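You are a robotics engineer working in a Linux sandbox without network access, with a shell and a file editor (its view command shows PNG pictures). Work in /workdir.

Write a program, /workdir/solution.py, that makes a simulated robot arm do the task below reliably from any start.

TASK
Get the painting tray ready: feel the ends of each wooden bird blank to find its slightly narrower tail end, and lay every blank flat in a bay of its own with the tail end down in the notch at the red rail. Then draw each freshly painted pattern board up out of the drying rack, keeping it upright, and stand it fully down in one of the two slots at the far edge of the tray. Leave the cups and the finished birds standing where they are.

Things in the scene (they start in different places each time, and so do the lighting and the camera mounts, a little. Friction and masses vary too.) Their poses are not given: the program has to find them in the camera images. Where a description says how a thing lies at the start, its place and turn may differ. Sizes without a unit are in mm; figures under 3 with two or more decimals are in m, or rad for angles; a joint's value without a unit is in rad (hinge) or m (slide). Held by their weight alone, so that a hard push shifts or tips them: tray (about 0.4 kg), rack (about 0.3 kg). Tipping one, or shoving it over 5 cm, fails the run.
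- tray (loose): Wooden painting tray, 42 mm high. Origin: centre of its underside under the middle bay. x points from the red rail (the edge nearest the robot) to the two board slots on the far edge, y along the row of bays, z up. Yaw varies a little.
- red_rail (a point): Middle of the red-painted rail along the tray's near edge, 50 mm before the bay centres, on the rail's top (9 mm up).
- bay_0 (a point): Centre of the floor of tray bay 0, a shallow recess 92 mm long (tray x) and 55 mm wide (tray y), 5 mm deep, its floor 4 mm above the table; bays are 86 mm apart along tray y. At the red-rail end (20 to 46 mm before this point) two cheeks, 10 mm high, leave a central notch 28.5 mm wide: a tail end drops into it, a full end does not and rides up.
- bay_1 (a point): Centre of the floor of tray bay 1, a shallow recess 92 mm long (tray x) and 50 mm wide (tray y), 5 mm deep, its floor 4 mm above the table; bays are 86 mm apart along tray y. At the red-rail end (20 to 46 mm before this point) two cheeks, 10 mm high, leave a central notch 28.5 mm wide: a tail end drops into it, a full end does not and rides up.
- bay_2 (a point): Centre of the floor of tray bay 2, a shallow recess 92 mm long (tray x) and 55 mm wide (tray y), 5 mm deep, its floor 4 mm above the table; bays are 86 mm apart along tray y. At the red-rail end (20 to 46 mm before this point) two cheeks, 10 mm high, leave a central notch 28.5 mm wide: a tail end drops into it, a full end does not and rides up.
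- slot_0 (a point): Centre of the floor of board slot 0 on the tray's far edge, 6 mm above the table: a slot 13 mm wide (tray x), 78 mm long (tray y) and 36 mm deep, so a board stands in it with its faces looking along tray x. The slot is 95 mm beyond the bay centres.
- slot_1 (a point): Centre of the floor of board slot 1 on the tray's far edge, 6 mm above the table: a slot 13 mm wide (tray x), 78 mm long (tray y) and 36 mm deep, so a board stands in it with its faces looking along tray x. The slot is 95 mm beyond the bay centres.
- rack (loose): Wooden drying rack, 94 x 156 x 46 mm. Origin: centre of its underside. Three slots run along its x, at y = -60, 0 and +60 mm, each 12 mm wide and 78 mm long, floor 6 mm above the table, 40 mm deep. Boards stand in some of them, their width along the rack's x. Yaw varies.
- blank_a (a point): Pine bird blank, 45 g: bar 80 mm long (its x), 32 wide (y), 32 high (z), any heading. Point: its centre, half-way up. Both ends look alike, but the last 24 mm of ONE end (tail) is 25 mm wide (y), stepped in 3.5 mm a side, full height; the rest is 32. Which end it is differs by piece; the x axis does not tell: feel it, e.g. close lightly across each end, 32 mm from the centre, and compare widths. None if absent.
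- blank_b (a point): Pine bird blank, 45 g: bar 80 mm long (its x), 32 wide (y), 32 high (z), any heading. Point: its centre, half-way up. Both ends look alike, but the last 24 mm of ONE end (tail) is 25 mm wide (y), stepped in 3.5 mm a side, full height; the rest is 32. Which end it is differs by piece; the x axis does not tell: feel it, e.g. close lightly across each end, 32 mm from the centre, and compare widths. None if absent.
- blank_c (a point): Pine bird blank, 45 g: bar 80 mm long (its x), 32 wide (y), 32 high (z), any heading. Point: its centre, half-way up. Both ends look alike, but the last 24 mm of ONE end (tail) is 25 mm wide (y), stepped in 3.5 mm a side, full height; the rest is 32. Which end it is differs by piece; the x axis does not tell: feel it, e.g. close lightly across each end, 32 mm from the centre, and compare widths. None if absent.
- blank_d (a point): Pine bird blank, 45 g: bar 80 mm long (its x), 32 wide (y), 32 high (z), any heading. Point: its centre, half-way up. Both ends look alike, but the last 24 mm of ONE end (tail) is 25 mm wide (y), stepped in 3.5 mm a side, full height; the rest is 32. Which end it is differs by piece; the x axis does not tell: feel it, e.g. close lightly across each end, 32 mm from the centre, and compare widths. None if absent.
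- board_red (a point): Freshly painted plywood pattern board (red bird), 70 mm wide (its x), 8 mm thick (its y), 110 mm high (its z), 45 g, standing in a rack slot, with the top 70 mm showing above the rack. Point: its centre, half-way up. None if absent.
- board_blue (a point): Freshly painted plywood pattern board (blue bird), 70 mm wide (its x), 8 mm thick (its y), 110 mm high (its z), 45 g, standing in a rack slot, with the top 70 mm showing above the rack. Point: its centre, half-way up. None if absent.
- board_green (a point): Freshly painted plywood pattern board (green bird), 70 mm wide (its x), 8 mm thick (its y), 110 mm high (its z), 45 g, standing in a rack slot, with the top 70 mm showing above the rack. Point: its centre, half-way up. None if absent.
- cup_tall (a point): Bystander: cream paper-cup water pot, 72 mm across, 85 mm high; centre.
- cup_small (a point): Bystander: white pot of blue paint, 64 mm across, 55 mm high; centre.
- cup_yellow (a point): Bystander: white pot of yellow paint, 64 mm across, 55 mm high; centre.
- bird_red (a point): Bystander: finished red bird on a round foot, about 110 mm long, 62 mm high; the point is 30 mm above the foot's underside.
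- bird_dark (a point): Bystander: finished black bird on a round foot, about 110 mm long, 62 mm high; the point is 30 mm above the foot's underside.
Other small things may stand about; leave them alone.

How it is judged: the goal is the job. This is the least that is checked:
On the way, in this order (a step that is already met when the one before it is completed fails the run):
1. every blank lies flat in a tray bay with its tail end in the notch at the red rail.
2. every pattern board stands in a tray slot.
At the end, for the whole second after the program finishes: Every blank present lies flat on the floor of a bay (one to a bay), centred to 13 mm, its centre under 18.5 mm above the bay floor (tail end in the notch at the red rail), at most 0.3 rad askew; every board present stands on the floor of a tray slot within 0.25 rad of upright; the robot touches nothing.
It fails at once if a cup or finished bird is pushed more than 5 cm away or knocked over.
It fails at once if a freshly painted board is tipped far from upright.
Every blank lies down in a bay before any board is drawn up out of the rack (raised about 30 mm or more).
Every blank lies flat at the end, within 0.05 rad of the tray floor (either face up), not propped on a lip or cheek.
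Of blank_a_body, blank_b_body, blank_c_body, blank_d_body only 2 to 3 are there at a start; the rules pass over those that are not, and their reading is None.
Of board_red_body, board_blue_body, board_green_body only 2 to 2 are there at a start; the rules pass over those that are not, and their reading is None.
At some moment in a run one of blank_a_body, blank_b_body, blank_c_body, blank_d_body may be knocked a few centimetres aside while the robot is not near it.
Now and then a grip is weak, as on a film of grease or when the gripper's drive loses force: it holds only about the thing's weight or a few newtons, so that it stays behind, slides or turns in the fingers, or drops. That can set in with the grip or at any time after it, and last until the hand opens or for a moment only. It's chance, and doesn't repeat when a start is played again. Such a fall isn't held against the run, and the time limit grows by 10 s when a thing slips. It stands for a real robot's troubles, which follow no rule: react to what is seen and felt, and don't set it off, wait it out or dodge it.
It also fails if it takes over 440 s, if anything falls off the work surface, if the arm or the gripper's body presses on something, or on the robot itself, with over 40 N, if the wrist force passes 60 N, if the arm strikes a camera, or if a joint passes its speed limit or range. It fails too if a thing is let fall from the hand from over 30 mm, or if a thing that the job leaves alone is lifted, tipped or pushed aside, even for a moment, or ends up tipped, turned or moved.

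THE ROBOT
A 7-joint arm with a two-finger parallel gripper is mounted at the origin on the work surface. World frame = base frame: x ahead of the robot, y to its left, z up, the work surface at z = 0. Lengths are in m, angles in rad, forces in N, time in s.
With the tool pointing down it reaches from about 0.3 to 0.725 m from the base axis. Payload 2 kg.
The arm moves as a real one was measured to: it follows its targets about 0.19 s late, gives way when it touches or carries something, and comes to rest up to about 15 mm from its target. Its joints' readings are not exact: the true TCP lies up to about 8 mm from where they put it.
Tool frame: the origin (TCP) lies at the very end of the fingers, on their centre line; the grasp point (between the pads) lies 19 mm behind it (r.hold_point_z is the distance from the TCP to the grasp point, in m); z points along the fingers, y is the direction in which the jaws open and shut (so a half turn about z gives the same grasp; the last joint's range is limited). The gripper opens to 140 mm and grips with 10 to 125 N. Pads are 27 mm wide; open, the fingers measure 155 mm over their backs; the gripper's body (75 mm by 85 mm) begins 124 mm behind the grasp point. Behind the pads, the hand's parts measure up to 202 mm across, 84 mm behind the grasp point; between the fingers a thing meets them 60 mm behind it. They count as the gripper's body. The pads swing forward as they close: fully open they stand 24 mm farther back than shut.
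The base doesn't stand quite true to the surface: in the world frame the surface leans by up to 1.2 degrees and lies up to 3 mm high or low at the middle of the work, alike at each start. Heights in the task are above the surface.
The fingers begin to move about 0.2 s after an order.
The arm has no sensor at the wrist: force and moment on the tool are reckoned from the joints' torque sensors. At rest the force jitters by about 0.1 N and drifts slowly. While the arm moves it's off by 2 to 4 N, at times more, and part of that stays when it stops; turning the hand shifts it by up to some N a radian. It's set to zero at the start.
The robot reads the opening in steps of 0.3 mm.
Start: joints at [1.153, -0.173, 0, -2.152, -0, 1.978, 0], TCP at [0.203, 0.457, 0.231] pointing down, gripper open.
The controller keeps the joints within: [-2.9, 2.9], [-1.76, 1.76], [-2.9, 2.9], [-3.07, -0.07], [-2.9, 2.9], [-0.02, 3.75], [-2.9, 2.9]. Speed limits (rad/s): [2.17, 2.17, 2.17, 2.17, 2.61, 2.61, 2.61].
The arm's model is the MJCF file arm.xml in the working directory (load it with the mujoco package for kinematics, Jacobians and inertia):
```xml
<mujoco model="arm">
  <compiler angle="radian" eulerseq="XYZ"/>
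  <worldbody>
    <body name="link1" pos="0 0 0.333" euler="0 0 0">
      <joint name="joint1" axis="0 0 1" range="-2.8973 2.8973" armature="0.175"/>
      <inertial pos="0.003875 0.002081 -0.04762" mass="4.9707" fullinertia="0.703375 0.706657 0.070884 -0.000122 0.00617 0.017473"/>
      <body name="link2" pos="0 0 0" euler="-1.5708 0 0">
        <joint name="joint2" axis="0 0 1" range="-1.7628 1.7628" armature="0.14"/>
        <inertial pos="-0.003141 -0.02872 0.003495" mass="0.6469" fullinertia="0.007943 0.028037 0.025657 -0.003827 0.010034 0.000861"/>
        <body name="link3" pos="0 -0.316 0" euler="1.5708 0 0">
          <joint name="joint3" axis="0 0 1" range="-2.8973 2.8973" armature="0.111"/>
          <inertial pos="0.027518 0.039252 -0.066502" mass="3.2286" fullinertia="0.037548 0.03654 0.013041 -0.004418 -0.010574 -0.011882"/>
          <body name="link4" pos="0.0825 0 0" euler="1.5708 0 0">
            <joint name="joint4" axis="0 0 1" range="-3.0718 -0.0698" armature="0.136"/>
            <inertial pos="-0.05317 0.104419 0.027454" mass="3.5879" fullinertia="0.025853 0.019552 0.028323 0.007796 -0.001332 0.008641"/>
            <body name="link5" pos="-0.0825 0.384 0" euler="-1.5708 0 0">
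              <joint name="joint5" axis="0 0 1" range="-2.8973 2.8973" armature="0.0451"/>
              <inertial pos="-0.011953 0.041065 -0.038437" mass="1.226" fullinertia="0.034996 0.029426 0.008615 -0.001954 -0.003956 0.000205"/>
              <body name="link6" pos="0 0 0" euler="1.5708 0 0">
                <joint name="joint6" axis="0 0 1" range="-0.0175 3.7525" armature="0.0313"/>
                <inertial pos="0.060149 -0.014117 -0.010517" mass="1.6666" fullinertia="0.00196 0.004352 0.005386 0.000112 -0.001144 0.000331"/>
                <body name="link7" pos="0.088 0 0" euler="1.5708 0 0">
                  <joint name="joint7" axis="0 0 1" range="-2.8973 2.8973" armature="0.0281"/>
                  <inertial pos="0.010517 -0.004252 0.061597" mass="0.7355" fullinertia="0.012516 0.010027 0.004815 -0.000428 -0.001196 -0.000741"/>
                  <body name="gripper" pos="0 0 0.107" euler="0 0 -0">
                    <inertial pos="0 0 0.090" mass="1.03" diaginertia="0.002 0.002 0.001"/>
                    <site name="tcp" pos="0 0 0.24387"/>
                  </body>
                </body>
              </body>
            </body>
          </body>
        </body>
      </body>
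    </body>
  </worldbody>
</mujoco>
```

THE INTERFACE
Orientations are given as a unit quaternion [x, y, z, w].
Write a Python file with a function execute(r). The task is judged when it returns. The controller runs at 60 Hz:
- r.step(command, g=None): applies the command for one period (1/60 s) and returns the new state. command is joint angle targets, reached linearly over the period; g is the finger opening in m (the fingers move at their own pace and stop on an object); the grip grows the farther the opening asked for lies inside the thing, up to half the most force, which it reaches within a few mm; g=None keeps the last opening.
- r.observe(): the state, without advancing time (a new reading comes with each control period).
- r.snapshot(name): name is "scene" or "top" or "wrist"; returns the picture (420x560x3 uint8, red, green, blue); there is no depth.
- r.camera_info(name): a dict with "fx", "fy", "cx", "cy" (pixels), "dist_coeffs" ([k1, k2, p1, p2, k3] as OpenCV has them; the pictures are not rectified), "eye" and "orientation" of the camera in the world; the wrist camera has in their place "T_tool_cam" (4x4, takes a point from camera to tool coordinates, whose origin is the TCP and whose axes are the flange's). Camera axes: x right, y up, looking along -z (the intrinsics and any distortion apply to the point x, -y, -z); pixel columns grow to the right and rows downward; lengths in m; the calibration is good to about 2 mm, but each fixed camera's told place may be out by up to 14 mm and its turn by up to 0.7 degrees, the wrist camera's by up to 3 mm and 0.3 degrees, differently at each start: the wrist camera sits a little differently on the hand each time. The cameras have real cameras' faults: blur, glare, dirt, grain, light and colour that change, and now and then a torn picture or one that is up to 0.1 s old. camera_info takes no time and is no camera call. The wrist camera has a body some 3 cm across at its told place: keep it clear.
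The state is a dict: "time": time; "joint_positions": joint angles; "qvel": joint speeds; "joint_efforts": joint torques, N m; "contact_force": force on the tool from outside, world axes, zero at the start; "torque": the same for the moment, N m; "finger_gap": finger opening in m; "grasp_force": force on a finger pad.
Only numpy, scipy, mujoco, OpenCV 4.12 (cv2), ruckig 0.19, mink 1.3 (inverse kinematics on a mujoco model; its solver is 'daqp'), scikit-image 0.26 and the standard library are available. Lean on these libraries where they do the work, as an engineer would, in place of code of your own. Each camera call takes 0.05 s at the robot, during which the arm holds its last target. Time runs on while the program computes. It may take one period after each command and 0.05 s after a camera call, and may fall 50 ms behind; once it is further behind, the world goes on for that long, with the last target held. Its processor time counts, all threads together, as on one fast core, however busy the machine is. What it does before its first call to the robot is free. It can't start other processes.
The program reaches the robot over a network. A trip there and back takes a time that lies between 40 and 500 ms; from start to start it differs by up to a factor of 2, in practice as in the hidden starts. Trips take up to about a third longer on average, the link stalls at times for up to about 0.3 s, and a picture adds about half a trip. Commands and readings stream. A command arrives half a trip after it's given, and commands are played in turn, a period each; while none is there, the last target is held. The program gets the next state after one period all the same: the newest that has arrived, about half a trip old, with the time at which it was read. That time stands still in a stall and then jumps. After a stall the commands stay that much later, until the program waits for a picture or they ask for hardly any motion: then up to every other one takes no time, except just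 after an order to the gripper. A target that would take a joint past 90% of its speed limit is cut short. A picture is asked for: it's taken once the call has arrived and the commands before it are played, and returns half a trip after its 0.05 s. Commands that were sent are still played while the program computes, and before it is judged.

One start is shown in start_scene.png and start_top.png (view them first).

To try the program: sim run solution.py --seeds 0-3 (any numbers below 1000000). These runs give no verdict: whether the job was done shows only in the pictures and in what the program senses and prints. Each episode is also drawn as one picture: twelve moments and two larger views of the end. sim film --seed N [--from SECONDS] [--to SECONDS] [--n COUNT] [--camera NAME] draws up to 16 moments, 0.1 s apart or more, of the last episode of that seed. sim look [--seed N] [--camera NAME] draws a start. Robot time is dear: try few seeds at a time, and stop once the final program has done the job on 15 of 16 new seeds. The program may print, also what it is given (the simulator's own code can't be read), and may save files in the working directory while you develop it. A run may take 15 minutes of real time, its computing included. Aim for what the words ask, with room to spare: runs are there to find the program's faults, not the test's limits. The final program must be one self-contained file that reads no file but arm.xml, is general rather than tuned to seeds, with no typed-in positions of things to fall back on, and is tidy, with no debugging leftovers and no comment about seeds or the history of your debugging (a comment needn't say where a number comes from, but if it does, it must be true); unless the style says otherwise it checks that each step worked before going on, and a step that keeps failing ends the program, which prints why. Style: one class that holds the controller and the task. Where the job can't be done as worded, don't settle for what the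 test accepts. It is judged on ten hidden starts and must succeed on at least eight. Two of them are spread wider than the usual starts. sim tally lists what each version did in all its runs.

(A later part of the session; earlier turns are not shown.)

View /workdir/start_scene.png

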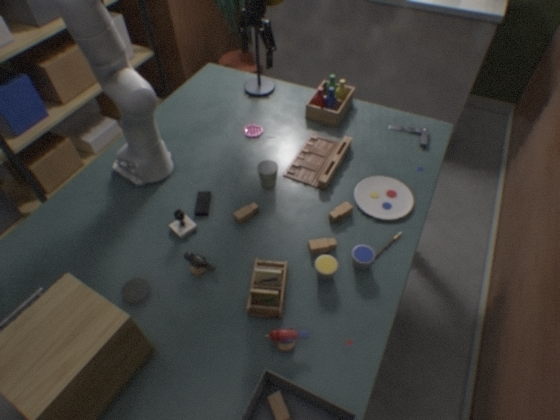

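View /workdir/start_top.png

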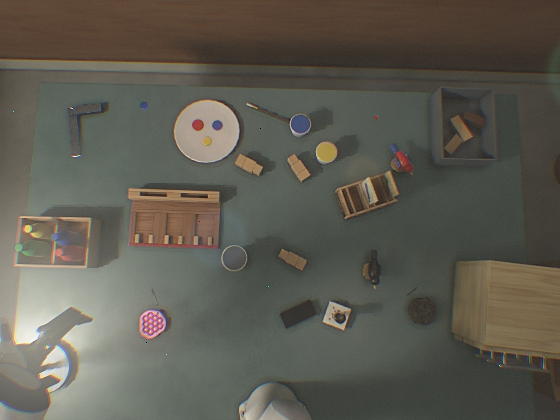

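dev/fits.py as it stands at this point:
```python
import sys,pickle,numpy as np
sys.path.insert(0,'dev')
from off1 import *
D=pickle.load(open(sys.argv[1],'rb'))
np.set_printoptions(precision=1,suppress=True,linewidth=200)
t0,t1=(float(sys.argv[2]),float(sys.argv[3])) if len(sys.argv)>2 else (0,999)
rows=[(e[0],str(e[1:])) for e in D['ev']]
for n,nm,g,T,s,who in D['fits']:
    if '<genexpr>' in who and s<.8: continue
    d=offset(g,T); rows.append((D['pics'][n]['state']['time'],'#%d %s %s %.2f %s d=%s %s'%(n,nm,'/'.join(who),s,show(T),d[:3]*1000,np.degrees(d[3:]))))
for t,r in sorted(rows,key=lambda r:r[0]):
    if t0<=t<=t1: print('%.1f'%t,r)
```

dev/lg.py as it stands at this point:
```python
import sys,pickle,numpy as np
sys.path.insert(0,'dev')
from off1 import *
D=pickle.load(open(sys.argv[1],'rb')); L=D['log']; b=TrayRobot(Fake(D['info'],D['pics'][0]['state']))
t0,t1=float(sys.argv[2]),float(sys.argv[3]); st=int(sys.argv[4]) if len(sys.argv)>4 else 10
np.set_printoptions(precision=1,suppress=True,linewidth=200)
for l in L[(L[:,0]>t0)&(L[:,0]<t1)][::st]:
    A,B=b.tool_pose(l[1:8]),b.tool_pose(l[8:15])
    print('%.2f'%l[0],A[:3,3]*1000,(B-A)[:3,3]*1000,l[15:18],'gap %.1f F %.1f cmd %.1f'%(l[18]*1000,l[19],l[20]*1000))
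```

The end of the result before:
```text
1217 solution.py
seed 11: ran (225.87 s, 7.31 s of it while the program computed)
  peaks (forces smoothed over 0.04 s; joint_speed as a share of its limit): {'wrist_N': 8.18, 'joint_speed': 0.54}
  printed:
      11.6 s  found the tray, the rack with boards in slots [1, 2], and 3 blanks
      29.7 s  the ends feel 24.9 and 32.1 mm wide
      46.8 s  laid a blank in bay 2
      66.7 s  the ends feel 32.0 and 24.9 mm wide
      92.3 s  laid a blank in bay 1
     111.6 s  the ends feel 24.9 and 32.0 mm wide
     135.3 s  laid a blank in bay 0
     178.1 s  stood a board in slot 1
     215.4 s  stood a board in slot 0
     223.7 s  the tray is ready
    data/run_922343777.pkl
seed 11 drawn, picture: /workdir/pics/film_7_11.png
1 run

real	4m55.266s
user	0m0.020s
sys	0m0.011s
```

```bash
cd /workdir; python dev/fits.py data/run_922343777.pkl 12 300 | cut -c1-190; python dev/lg.py data/run_922343777.pkl 92 120 40; sed -n 20,60p solution.py | cat -A | cut -c1-60 | head -20
```

View /workdir/pics/film_7_11.png

```text
16.9 #5 BLANK locate_blank/<genexpr>/locate 0.96 [462.4  73.9  -0.9  93.4   0.    0.4] d=[-0.4  0.7 -0.2] [-0.   0.   0.1]
29.7 ('the ends feel 24.9 and 32.1 mm wide',)
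31.7 #6 BLANK lay_blank/lay_blank/locate 0.98 [462.3  75.8  -0.3  94.   -0.    0.3] d=[-0.7  0.   0.6] [-0.1  0.   0.6]
35.0 #7 BLANK load_stays/<genexpr>/load_in_place 0.98 [462.6  76.5  59.1  93.5   0.    0.3] d=[ 0.6 -0.2  0.4] [-0.   0.1  0.1]
41.8 #8 BLANK put_in_bay/line_up/load_in_place 0.83 [434.3 405.1  31.8  -7.7   0.    0.2] d=[-0.1 -0.1  1.3] [-0.1  0.   0.1]
41.8 #8 TRAY put_in_bay/line_up/locate 0.92 [420.2 321.7   4.1  -7.5  -1.4   0.9] d=[ 1.1 -0.4 -1.5] [ 0.5 -1.1  0.2]
43.4 #9 BLANK put_in_bay/line_up/load_in_place 0.84 [431.4 406.   30.5  -7.5  -0.    0.2] d=[-0.  -0.1  1.1] [-0.1 -0.1  0.1]
43.4 #9 TRAY put_in_bay/line_up/locate 0.90 [420.2 321.7   4.   -7.5  -1.6   0.9] d=[ 0.1  0.  -0.1] [-0.  -0.2  0.1]
46.0 ('lower', array([ 0.4, -0.6,  1.9,  2.4,  1.9,  0.8]))
46.8 ('laid a blank in bay 2',)
51.4 #10 BLANK locate_blank/<genexpr>/locate 0.99 [639.4 -56.8   1.6 161.5  -0.2   0.5] d=[-0.3 -0.4 -0.1] [-0.2  0.1  1.5]
51.4 #10 BLANK locate_blank/<genexpr>/locate 0.91 [ 514.2 -159.    -2.6    7.1   -0.1    0.2] d=[ 0.8 -1.2 -3.7] [-0.1 -0.  -0. ]
54.0 #11 BLANK locate_blank/<genexpr>/locate 0.89 [638.7 -57.1   2.9 160.9  -0.2   0.5] d=[0.5 0.6 1.3] [-0.   0.  -0.6]
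66.7 ('the ends feel 32.0 and 24.9 mm wide',)
68.9 #12 BLANK lay_blank/lay_blank/locate 0.90 [638.4 -56.9   2.5 162.1  -0.3   0.5] d=[-0.9 -0.1 -0.5] [-0.   0.1 -0.5]
71.6 #13 BLANK load_stays/<genexpr>/load_in_place 1.00 [638.7 -57.   15.3 160.9  -1.6  -0.1] d=[-1.3 -0.3  1. ] [-0.   1.3 -0. ]
74.6 #14 BLANK load_stays/<genexpr>/load_in_place 1.00 [533.4 124.1  15.9 160.9  -1.3  -0. ] d=[-1.3 -0.3  1.2] [-0.   1.2 -0. ]
85.6 #15 BLANK put_in_bay/line_up/load_in_place 0.92 [419.4 321.7  28.8  -7.6   0.9   0.5] d=[-1.5  0.1  0.9] [-0.   1.2 -0.1]
85.6 #15 TRAY put_in_bay/line_up/locate 0.98 [418.5 320.7   5.2  -7.5  -1.5   0.5] d=[-0.2  0.3  1.2] [-0.4  0.1  0. ]
89.0 #16 BLANK put_in_bay/line_up/load_in_place 0.90 [417.2 320.6  30.1  -7.6   0.7   0.5] d=[-1.5  0.1  1. ] [-0.   1.  -0.1]
89.0 #16 TRAY put_in_bay/line_up/locate 0.97 [418.4 320.8   5.2  -7.5  -1.5   0.5] d=[-0.  0.  0.] [-0. -0. -0.]
91.5 ('lower', array([-0.4,  0.2,  4.6, -2.5, -2.6, -0.2]))
92.3 ('laid a blank in bay 1',)
97.5 #17 BLANK locate_blank/<genexpr>/locate 0.85 [ 512.6 -157.6   -1.3    7.7   -0.     0.4] d=[ 0.3  0.3 -2.2] [-0. -0. -0.]
111.6 ('the ends feel 24.9 and 32.0 mm wide',)
113.7 #18 BLANK lay_blank/lay_blank/locate 0.88 [ 513.4 -157.2   -1.     8.4   -0.1    0.3] d=[-0.5  0.3  0.3] [-0.1 -0.1  0.7]
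116.7 #19 BLANK load_stays/<genexpr>/load_in_place 0.96 [ 513.8 -157.1   43.8    7.8   -0.9    0.6] d=[1.3 0.3 0.8] [-0.  -0.4  0. ]
122.8 #20 BLANK load_stays/<genexpr>/load_in_place 0.91 [567.4 164.1  17.1   7.8  -0.7   0.5] d=[1.  0.1 1.2] [-0.  -0.3  0. ]
129.4 #21 BLANK put_in_bay/line_up/load_in_place 0.94 [408.9 236.   29.1  -7.5  -0.5   0.5] d=[0.9 0.3 0.9] [ 0.  -0.1  0. ]
129.4 #21 TRAY put_in_bay/line_up/locate 0.83 [418.7 320.6   4.4  -7.6  -1.7   0.6] d=[ 0.2 -0.1 -0.9] [ 0.1 -0.2 -0.1]
131.9 #22 BLANK put_in_bay/line_up/load_in_place 0.79 [408.4 235.6  28.   -7.6  -0.5   0.5] d=[0.9 0.2 0.9] [-0.  -0.1  0. ]
131.9 #22 TRAY put_in_bay/line_up/locate 0.83 [418.4 320.7   4.9  -7.5  -1.9   1. ] d=[-0.3  0.1  0.6] [ 0.4 -0.1  0.1]
134.5 ('lower', array([ 1.3, -1.3,  2.5,  2.9,  3.5,  0.8]))
135.3 ('laid a blank in bay 0',)
138.9 #23 TRAY lay_blanks/review_blanks/locate 0.98 [422.3 319.8   5.7  -7.7  -1.9   0.8] d=[ 0.  -0.4  0.7] [-0.1 -0.  -0.3]
138.9 #23 BLANK lay_blanks/review_blanks/seated 0.98 [413.5 235.7   6.8  -6.8  -1.2   0.8] d=[-0.2 -0.6 -1.4] [-0.2  0.7 -1.3]
138.9 #23 BLANK lay_blanks/review_blanks/seated 0.88 [424.5 319.2   7.1  -7.9  -3.    0.6] d=[-0.7 -0.3 -2.7] [-0.  -1.2  2.1]
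138.9 #23 BLANK lay_blanks/review_blanks/seated 0.91 [435.8 406.1   7.1  -6.3  -2.6   0.7] d=[ 0.7  1.3 -4.3] [-0.  -0.7  1.4]
147.5 #26 hand move_board/take_board/locate 0.81 [ 534.9 -282.6    1.4   10.6   -0.1   -0. ] d=[ 1.  -0.8 -0.6] [-0.1 -0.1  0.1]
153.0 #27 BOARD move_board/take_board/grip_board 0.86 [ 522.8 -223.     6.8   10.3   -0.7   -0.1] d=[-0.9 -0.7  1. ] [-0.5  0.  -0.2]
156.1 #28 BOARD <genexpr>/load_in_place/track_board 0.87 [ 524.7 -223.3   59.    10.6   -1.     0.6] d=[ 0.2  0.2 -1. ] [-0.   0.1 -0. ]
163.9 #29 BOARD <genexpr>/load_in_place/track_board 0.99 [577.  274.9  15.8  10.5  -1.1   0.7] d=[-1.1 -0.   0.3] [0.  0.5 0. ]
169.6 #30 BOARD line_up/load_in_place/track_board 0.82 [524.1 369.1  59.5  82.2  -0.4   0.5] d=[-0.6  0.1 -0.7] [ 0.  0. -0.]
169.6 #30 TRAY insert_board/line_up/locate 0.90 [420.3 319.5   5.4  -7.6  -1.7   0.7] d=[-0.1 -0.6 -0.3] [-0.2  0.2  0.1]
171.3 #31 BOARD line_up/load_in_place/track_board 0.82 [521.  368.6  58.3  82.3  -0.4   0.5] d=[-0.5 -0.  -0.7] [ 0.  0. -0.]
171.3 #31 TRAY insert_board/line_up/locate 0.90 [420.2 319.5   5.1  -7.6  -1.5   0.7] d=[-0.1 -0.  -0.3] [-0.   0.2  0. ]
174.9 ('lower', array([ 0.6,  0. ,  0.6, -0.2,  2.6,  1.7]))
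178.1 ('stood a board in slot 1',)
178.1 #32 BOARD stand_boards/move_board/board_stands 0.98 [521.3 367.4  18.4  82.6  -1.7   0.9] d=[-0.9 -1.1  4. ] [-0.2 -0.2  0.3]
181.8 #33 hand move_board/take_board/locate 0.91 [ 534.2 -283.6    1.1   10.5   -0.2   -0.3] d=[ 1.1 -0.8 -0.3] [-0.2 -0.1 -0.1]
187.1 #34 BOARD move_board/take_board/grip_board 0.95 [ 533.5 -282.4    6.1   10.4   -0.6   -0.1] d=[-0.5 -0.3  0.5] [-0.6  0.  -0.2]
197.3 #36 BOARD <genexpr>/load_in_place/track_board 0.87 [544.8 145.9  14.2  10.5  -1.1   0.7] d=[ 0.4  0.  -1.4] [-0. -0.  0.]
205.3 #37 BOARD line_up/load_in_place/track_board 0.80 [505.9 245.1  57.9 -97.6  -0.5   0.4] d=[-0.7  0.   1. ] [ 0. -0. -0.]
205.3 #37 TRAY insert_board/line_up/locate 0.96 [420.2 317.7   3.5  -7.6  -1.8   0.6] d=[ 0.2  0.  -1.6] [-0.  -0.3  0.1]
208.6 #38 BOARD line_up/load_in_place/track_board 0.81 [504.4 242.8  56.7 -97.6  -0.5   0.5] d=[-0.7  0.   1. ] [ 0. -0. -0.]
208.6 #38 TRAY insert_board/line_up/locate 0.95 [420.2 317.8   3.4  -7.6  -1.8   0.6] d=[-0.1  0.  -0.1] [-0. -0. -0.]
212.1 ('lower', array([-0.3, -1. ,  0.1,  4. , -2.5, -0.5]))
215.4 ('stood a board in slot 0',)
215.4 #39 BOARD stand_boards/move_board/board_stands 0.81 [507.6 243.5  10.9 -98.4  -2.    0.5] d=[-0.  -0.3 -0.5] [ 0.2 -0.1 -0.8]
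218.3 #40 TRAY lay_blanks/review_blanks/locate 0.98 [422.3 319.8   5.7  -7.8  -1.8   0.6] d=[-0.   0.3  2.2] [ 0.  -0.  -0.2]
218.3 #40 BLANK lay_blanks/review_blanks/seated 1.00 [413.8 235.4   6.5  -6.7  -1.7   0.5] d=[ 0.1 -0.8 -2.1] [-0.2  0.1 -1.2]
218.3 #40 BLANK lay_blanks/review_blanks/seated 0.94 [424.1 319.1   7.4  -7.8  -2.5   0.5] d=[ 0.9 -0.5 -2.3] [-0.  -0.7 -0.1]
218.3 #40 BLANK lay_blanks/review_blanks/seated 0.89 [435.4 405.8   7.4  -6.1  -2.    0.5] d=[ 0.3  1.  -3.6] [-0.1 -0.1 -0.6]
223.7 ('the tray is ready',)
92.02 [417.4 320.8  20.7] [-0.  0. -0.] [1.7 1.3 0.9] gap 37.4 F 0.0 cmd 40.0
92.76 [417.4 320.8  37.8] [ -0.  -0. -17.] [1.7 1.4 1.3] gap 40.0 F 0.0 cmd 40.0
93.42 [417.4 320.8 151.8] [  1.2   1.3 -45.5] [2.6 2.  0.6] gap 40.0 F 0.0 cmd 40.0
94.08 [424.  286.6 153.4] [-5.5 34.   1.1] [1.8 3.7 1.1] gap 44.0 F 0.0 cmd 80.0
94.76 [453.  135.  152.6] [-13.7  81.    0.2] [ 2.7  1.5 -0.3] gap 80.0 F 0.0 cmd 80.0
95.42 [483.  -21.4 151.7] [-13.5  80.6   0.7] [ 0.2 -0.3  0.5] gap 80.0 F 0.0 cmd 80.0
96.08 [ 508.1 -152.4  150.9] [-7.8 56.4  0.9] [-1.8 -1.   0.7] gap 80.0 F 0.0 cmd 80.0
96.74 [ 509.8 -161.1  150.9] [ 1.8 -1.8  0.2] [-2.3  1.3  0.5] gap 80.0 F 0.0 cmd 80.0
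98.04 [ 491.5 -162.4  149.7] [20.3 -0.6  1.4] [-2.2  1.2  0.6] gap 80.0 F 0.0 cmd 45.0
98.71 [ 477.9 -163.2  134.1] [ 2.  -2.3 14.8] [-1.6  0.9  0. ] gap 45.0 F 0.0 cmd 45.0
99.38 [ 478.8 -162.3   58.2] [ 1.6 -2.4 23.1] [-1.9 -0.1  0.8] gap 45.0 F 0.0 cmd 45.0
100.05 [ 478.8 -162.3   58.2] [ 1.5 -1.8  0.2] [-2.7  1.   2. ] gap 45.0 F 0.0 cmd 45.0
100.72 [ 478.8 -162.3   58.2] [ 1.9 -1.   0.2] [-2.5  0.7  1.8] gap 45.0 F 0.0 cmd 45.0
101.38 [ 478.8 -162.3   58.2] [ 2.2 -1.   0.7] [-2.4  0.7  1.7] gap 45.0 F 0.0 cmd 45.0
102.03 [ 478.8 -162.3   55.6] [ 0.5 -0.2  2.8] [-1.9  0.6  1.3] gap 45.0 F 0.0 cmd 45.0
102.72 [ 478.8 -162.3   14.9] [ 0.7 -0.4 19.4] [-2.9  1.5  2.1] gap 45.0 F 0.0 cmd 45.0
103.38 [ 478.8 -162.3   13.2] [ 0.7 -0.2  0.8] [-3.2  1.4  2.1] gap 45.0 F 0.0 cmd 45.0
104.03 [ 478.8 -162.3   13.2] [ 0.6 -0.2  0.7] [-3.   1.5  2.2] gap 45.0 F 0.0 cmd 45.0
104.71 [ 478.8 -162.3   13.2] [ 0.3 -0.1  0.2] [-2.7  1.3  2. ] gap 45.0 F 0.0 cmd 45.0
105.36 [ 478.8 -162.3   13.2] [ 0.3 -0.1  0.2] [-2.6  1.3  2. ] gap 31.0 F 0.0 cmd 31.0
106.04 [ 478.8 -162.3   13.2] [ 0.3 -0.1  0.2] [-2.9  1.2  1.8] gap 25.7 F 0.4 cmd 24.0
106.70 [ 478.8 -162.3   13.2] [ 0.3 -0.1  0.3] [-2.5  1.4  2.4] gap 24.4 F 12.2 cmd 45.0
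107.37 [ 479.9 -162.2   13.2] [-0.7 -0.3  0.3] [-2.4  1.6  2. ] gap 45.0 F 0.0 cmd 45.0
108.04 [ 523.6 -156.2   13.3] [-26.3  -4.    1. ] [-2.8  1.7  1. ] gap 45.0 F 0.0 cmd 45.0
108.71 [ 546.2 -153.2   13.3] [-2.3 -0.1  1.3] [-1.6  0.4  1.5] gap 45.0 F 0.0 cmd 45.0
109.38 [ 546.2 -153.2   13.3] [0.6 0.3 0.6] [-2.7  0.3  1.2] gap 45.0 F 0.0 cmd 45.0
110.04 [ 546.2 -153.2   13.3] [0.4 0.2 0.2] [-2.8  0.4  1.3] gap 45.0 F 0.0 cmd 31.0
110.71 [ 546.2 -153.2   13.3] [0.5 0.2 0.3] [-2.8  0.7  0.7] gap 31.5 F 12.1 cmd 31.0
111.37 [ 546.2 -153.2   13.3] [0.5 0.1 0.3] [-2.8  0.7  0.7] gap 45.0 F 0.0 cmd 45.0
112.05 [ 533.5 -154.9   13.3] [13.1  1.9  0.3] [-2.5  0.7  0.7] gap 45.0 F 0.0 cmd 45.0
112.71 [ 512.5 -157.7   13.2] [ 4.   0.4 -0.5] [-3.   0.7  1.1] gap 45.0 F 0.0 cmd 45.0
113.82 [ 512.5 -157.7   13.2] [ 0.4 -0.   0. ] [-2.6  0.6  1.1] gap 45.0 F 0.0 cmd 26.0
114.47 [ 512.5 -157.7   13.2] [ 1.5 -0.3  1.6] [-2.8  0.8  0.4] gap 29.1 F 61.7 cmd 26.0
115.24 [ 512.5 -157.7   42.4] [  0.5   0.  -24.3] [-2.   1.  -0.3] gap 29.1 F 61.7 cmd 26.0
115.91 [ 512.5 -157.7   59.4] [ 0.7  0.1 -1.8] [-2.8  1.1  1.2] gap 29.1 F 61.7 cmd 26.0
116.99 [ 513.7 -152.6   59.5] [-0.5 -5.1 -0.7] [-2.8  1.1  0.8] gap 29.1 F 61.7 cmd 26.0
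117.66 [ 514.7 -148.2   52.7] [0.2 0.1 5.9] [-2.7  0.6  1. ] gap 29.1 F 61.7 cmd 26.0
118.31 [ 514.7 -148.2   29.4] [ 0.  -0.   5.4] [-3.1  0.4  2.1] gap 29.1 F 61.7 cmd 26.0
119.00 [ 525.4 -102.    29.8] [ -8.9 -39.6  -1.3] [-3.2  1.   1.1] gap 29.1 F 61.7 cmd 26.0
119.65 [552.1  14.   31. ] [-14.6 -66.1  -0.9] [-1.9 -0.1  0.8] gap 29.1 F 61.7 cmd 26.0
DT = 1 / 60$
$
# The arm's servo, as identified from its motion: springs an
# flange, dry friction, and a standing torque that partly fo
JOINT_STIFFNESS = np.array([40, 30, 50, 25, 35, 25, 10.0])$
JOINT_DAMPING = np.array([4, 6, 5, 5, 3, 2, 1.0])$
FLANGE_STIFFNESS = np.repeat([400.0, 15.0], 3)$
FLANGE_DAMPING = np.repeat([37.0, 2.0], 3)$
FRICTION = np.array([0.70, 1.05, 0.60, 0.80, 0.84, 0.785, 0.
BIAS = np.array([0, 0, 0.08, -0.47, 0.10, -0.17, 0.015])$
BIAS_PER_BASE_ANGLE = np.array([0.75, -0.12, 0.60, 0, 0.15, 
$
# Limits on a move: speed (m/s) and acceleration (m/s^2).$
FAST, CARRY, SLOW, CREEP = (0.35, 0.7), (0.18, 0.3), (0.08, 
TURN_RADIUS = 0.25      # a turn of 1 rad counts as a move o
REACH = (0.30, 0.77)$
WRIST_RANGE = 2.72      # of the last joint, leaving a margi
SURVEY_HEIGHT = 0.25$
TRAVEL_HEIGHT = 0.15    # fingertips clear the standing boar
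CONTACT_FORCE = 7.0$
```

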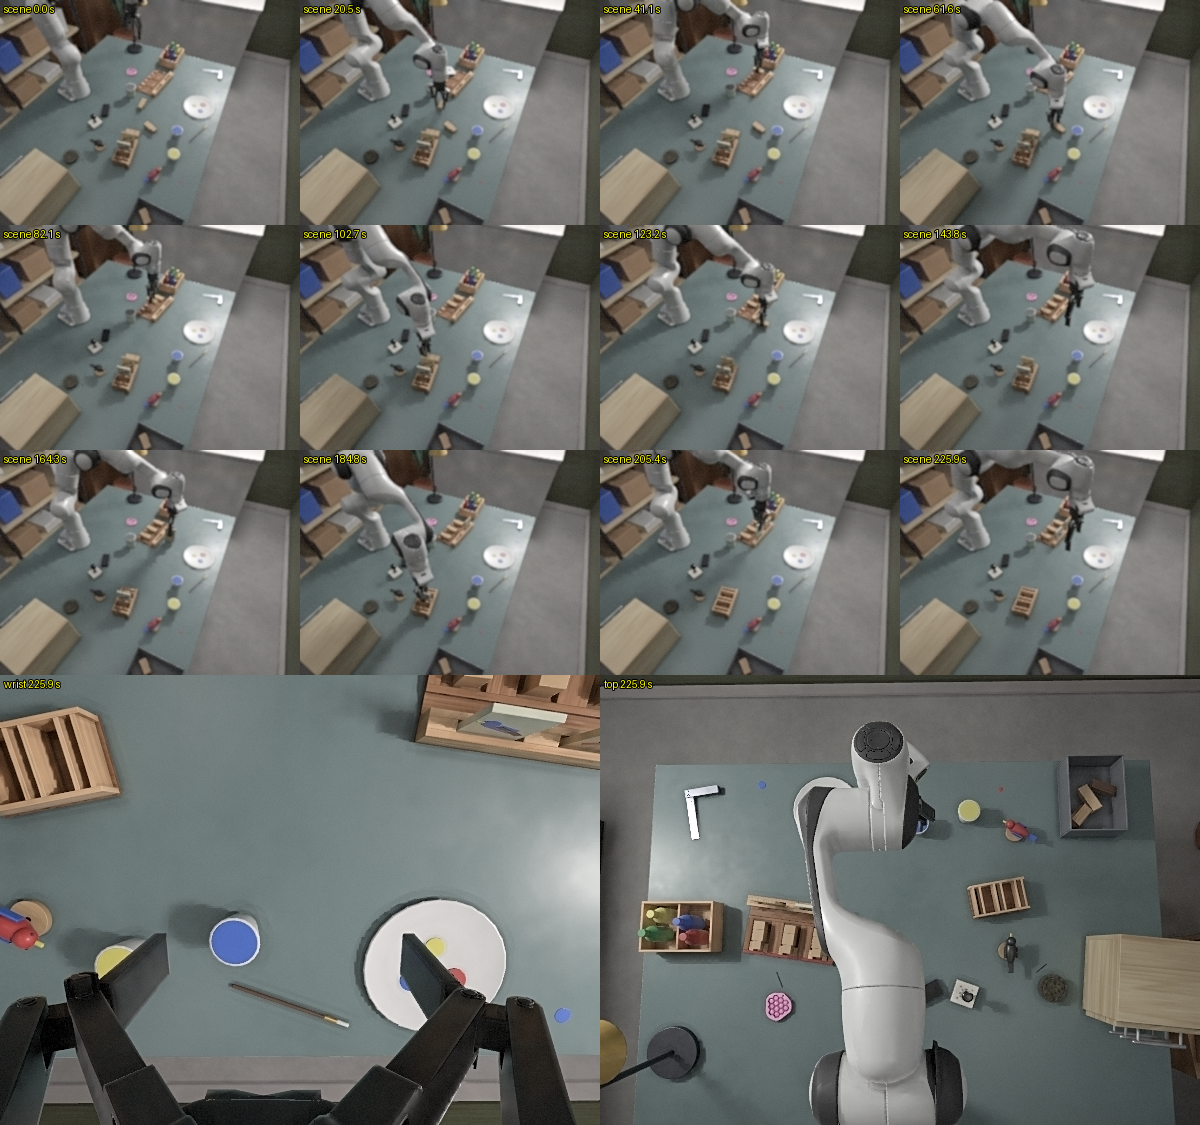

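```bash
cd /workdir; echo 7 > dev/maxtries; grep -o "def [a-z_]*" solution.py | sort | uniq -d; time sim run dev/rec.py --seeds 0,5,22,28
```

```text
seed 0: ran (294.63 s, 8.44 s of it while the program computed)
  peaks (forces smoothed over 0.04 s; joint_speed as a share of its limit): {'wrist_N': 14.17, 'joint_speed': 0.55}
  printed:
      12.8 s  found the tray, the rack with boards in slots [1, 2], and 3 blanks
      30.7 s  the ends feel 24.9 and 32.0 mm wide
      55.3 s  laid a blank in bay 2
      76.0 s  the ends feel 32.1 and 24.9 mm wide
     103.2 s  laid a blank in bay 1
     126.6 s  the ends feel 25.2 and 32.0 mm wide
     148.5 s  laid a blank in bay 0
     192.7 s  stood a board in slot 1
     206.8 s  the board has slid in the fingers; taking it again
     218.8 s  the board has slid in the fingers; taking it again
     228.7 s  the board has slid in the fingers; taking it again
     237.9 s  the board has slid in the fingers; taking it again
     247.1 s  the board has slid in the fingers; taking it again
     259.1 s  the board has slid in the fingers; taking it again
     273.0 s  the board has slid in the fingers; taking it again
     285.5 s  the board has slid in the fingers; taking it again
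     293.0 s  stopped: a board could not be moved to slot 0
    data/run_922382950.pkl
seed 5: ran (159.92 s, 5.48 s of it while the program computed)
  peaks (forces smoothed over 0.04 s; joint_speed as a share of its limit): {'wrist_N': 8.98, 'joint_speed': 0.65}
  printed:
      11.6 s  found the tray, the rack with boards in slots [1, 2], and 3 blanks
      28.4 s  the ends feel 24.9 and 32.1 mm wide
      50.1 s  laid a blank in bay 2
      67.9 s  the ends feel 24.9 and 32.1 mm wide
      89.0 s  laid a blank in bay 1
      93.9 s  too little room to feel this blank where it lies
     127.2 s  the ends feel 24.9 and 32.1 mm wide
     149.0 s  laid a blank in bay 0
     157.8 s  stopped: only 2 blanks could be laid in bays
    data/run_922367068.pkl
seed 22: ran (221.72 s, 6.99 s of it while the program computed)
  peaks (forces smoothed over 0.04 s; joint_speed as a share of its limit): {'wrist_N': 10.07, 'joint_speed': 0.77}
  printed:
      13.2 s  found the tray, the rack with boards in slots [0, 2], and 3 blanks
      31.6 s  the ends feel 24.9 and 32.1 mm wide
      50.3 s  laid a blank in bay 2
      68.9 s  the ends feel 24.9 and 32.1 mm wide
      90.0 s  laid a blank in bay 1
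     107.2 s  the ends feel 24.9 and 32.1 mm wide
     125.9 s  laid a blank in bay 0
     172.3 s  stood a board in slot 1
     210.6 s  stood a board in slot 0
     219.6 s  the tray is ready
    data/run_922374016.pkl
seed 28: ran (212.43 s, 6.87 s of it while the program computed)
  peaks (forces smoothed over 0.04 s; joint_speed as a share of its limit): {'wrist_N': 8.19, 'joint_speed': 0.71}
  printed:
      11.8 s  found the tray, the rack with boards in slots [0, 1], and 3 blanks
      28.2 s  the ends feel 25.2 and 32.1 mm wide
      46.4 s  laid a blank in bay 2
      61.9 s  the ends feel 25.3 and 32.2 mm wide
      82.2 s  laid a blank in bay 1
     101.3 s  the ends feel 24.9 and 32.1 mm wide
     122.1 s  laid a blank in bay 0
     164.2 s  stood a board in slot 1
     202.0 s  stood a board in slot 0
     210.4 s  the tray is ready
    data/run_922375649.pkl
seed 0 drawn, picture: /workdir/pics/film_11_0.png
seed 5 drawn, picture: /workdir/pics/film_11_5.png
seed 22 drawn, picture: /workdir/pics/film_11_22.png
seed 28 drawn, picture: /workdir/pics/film_11_28.png
4 run

real	6m9.541s
user	0m0.024s
sys	0m0.014s
```

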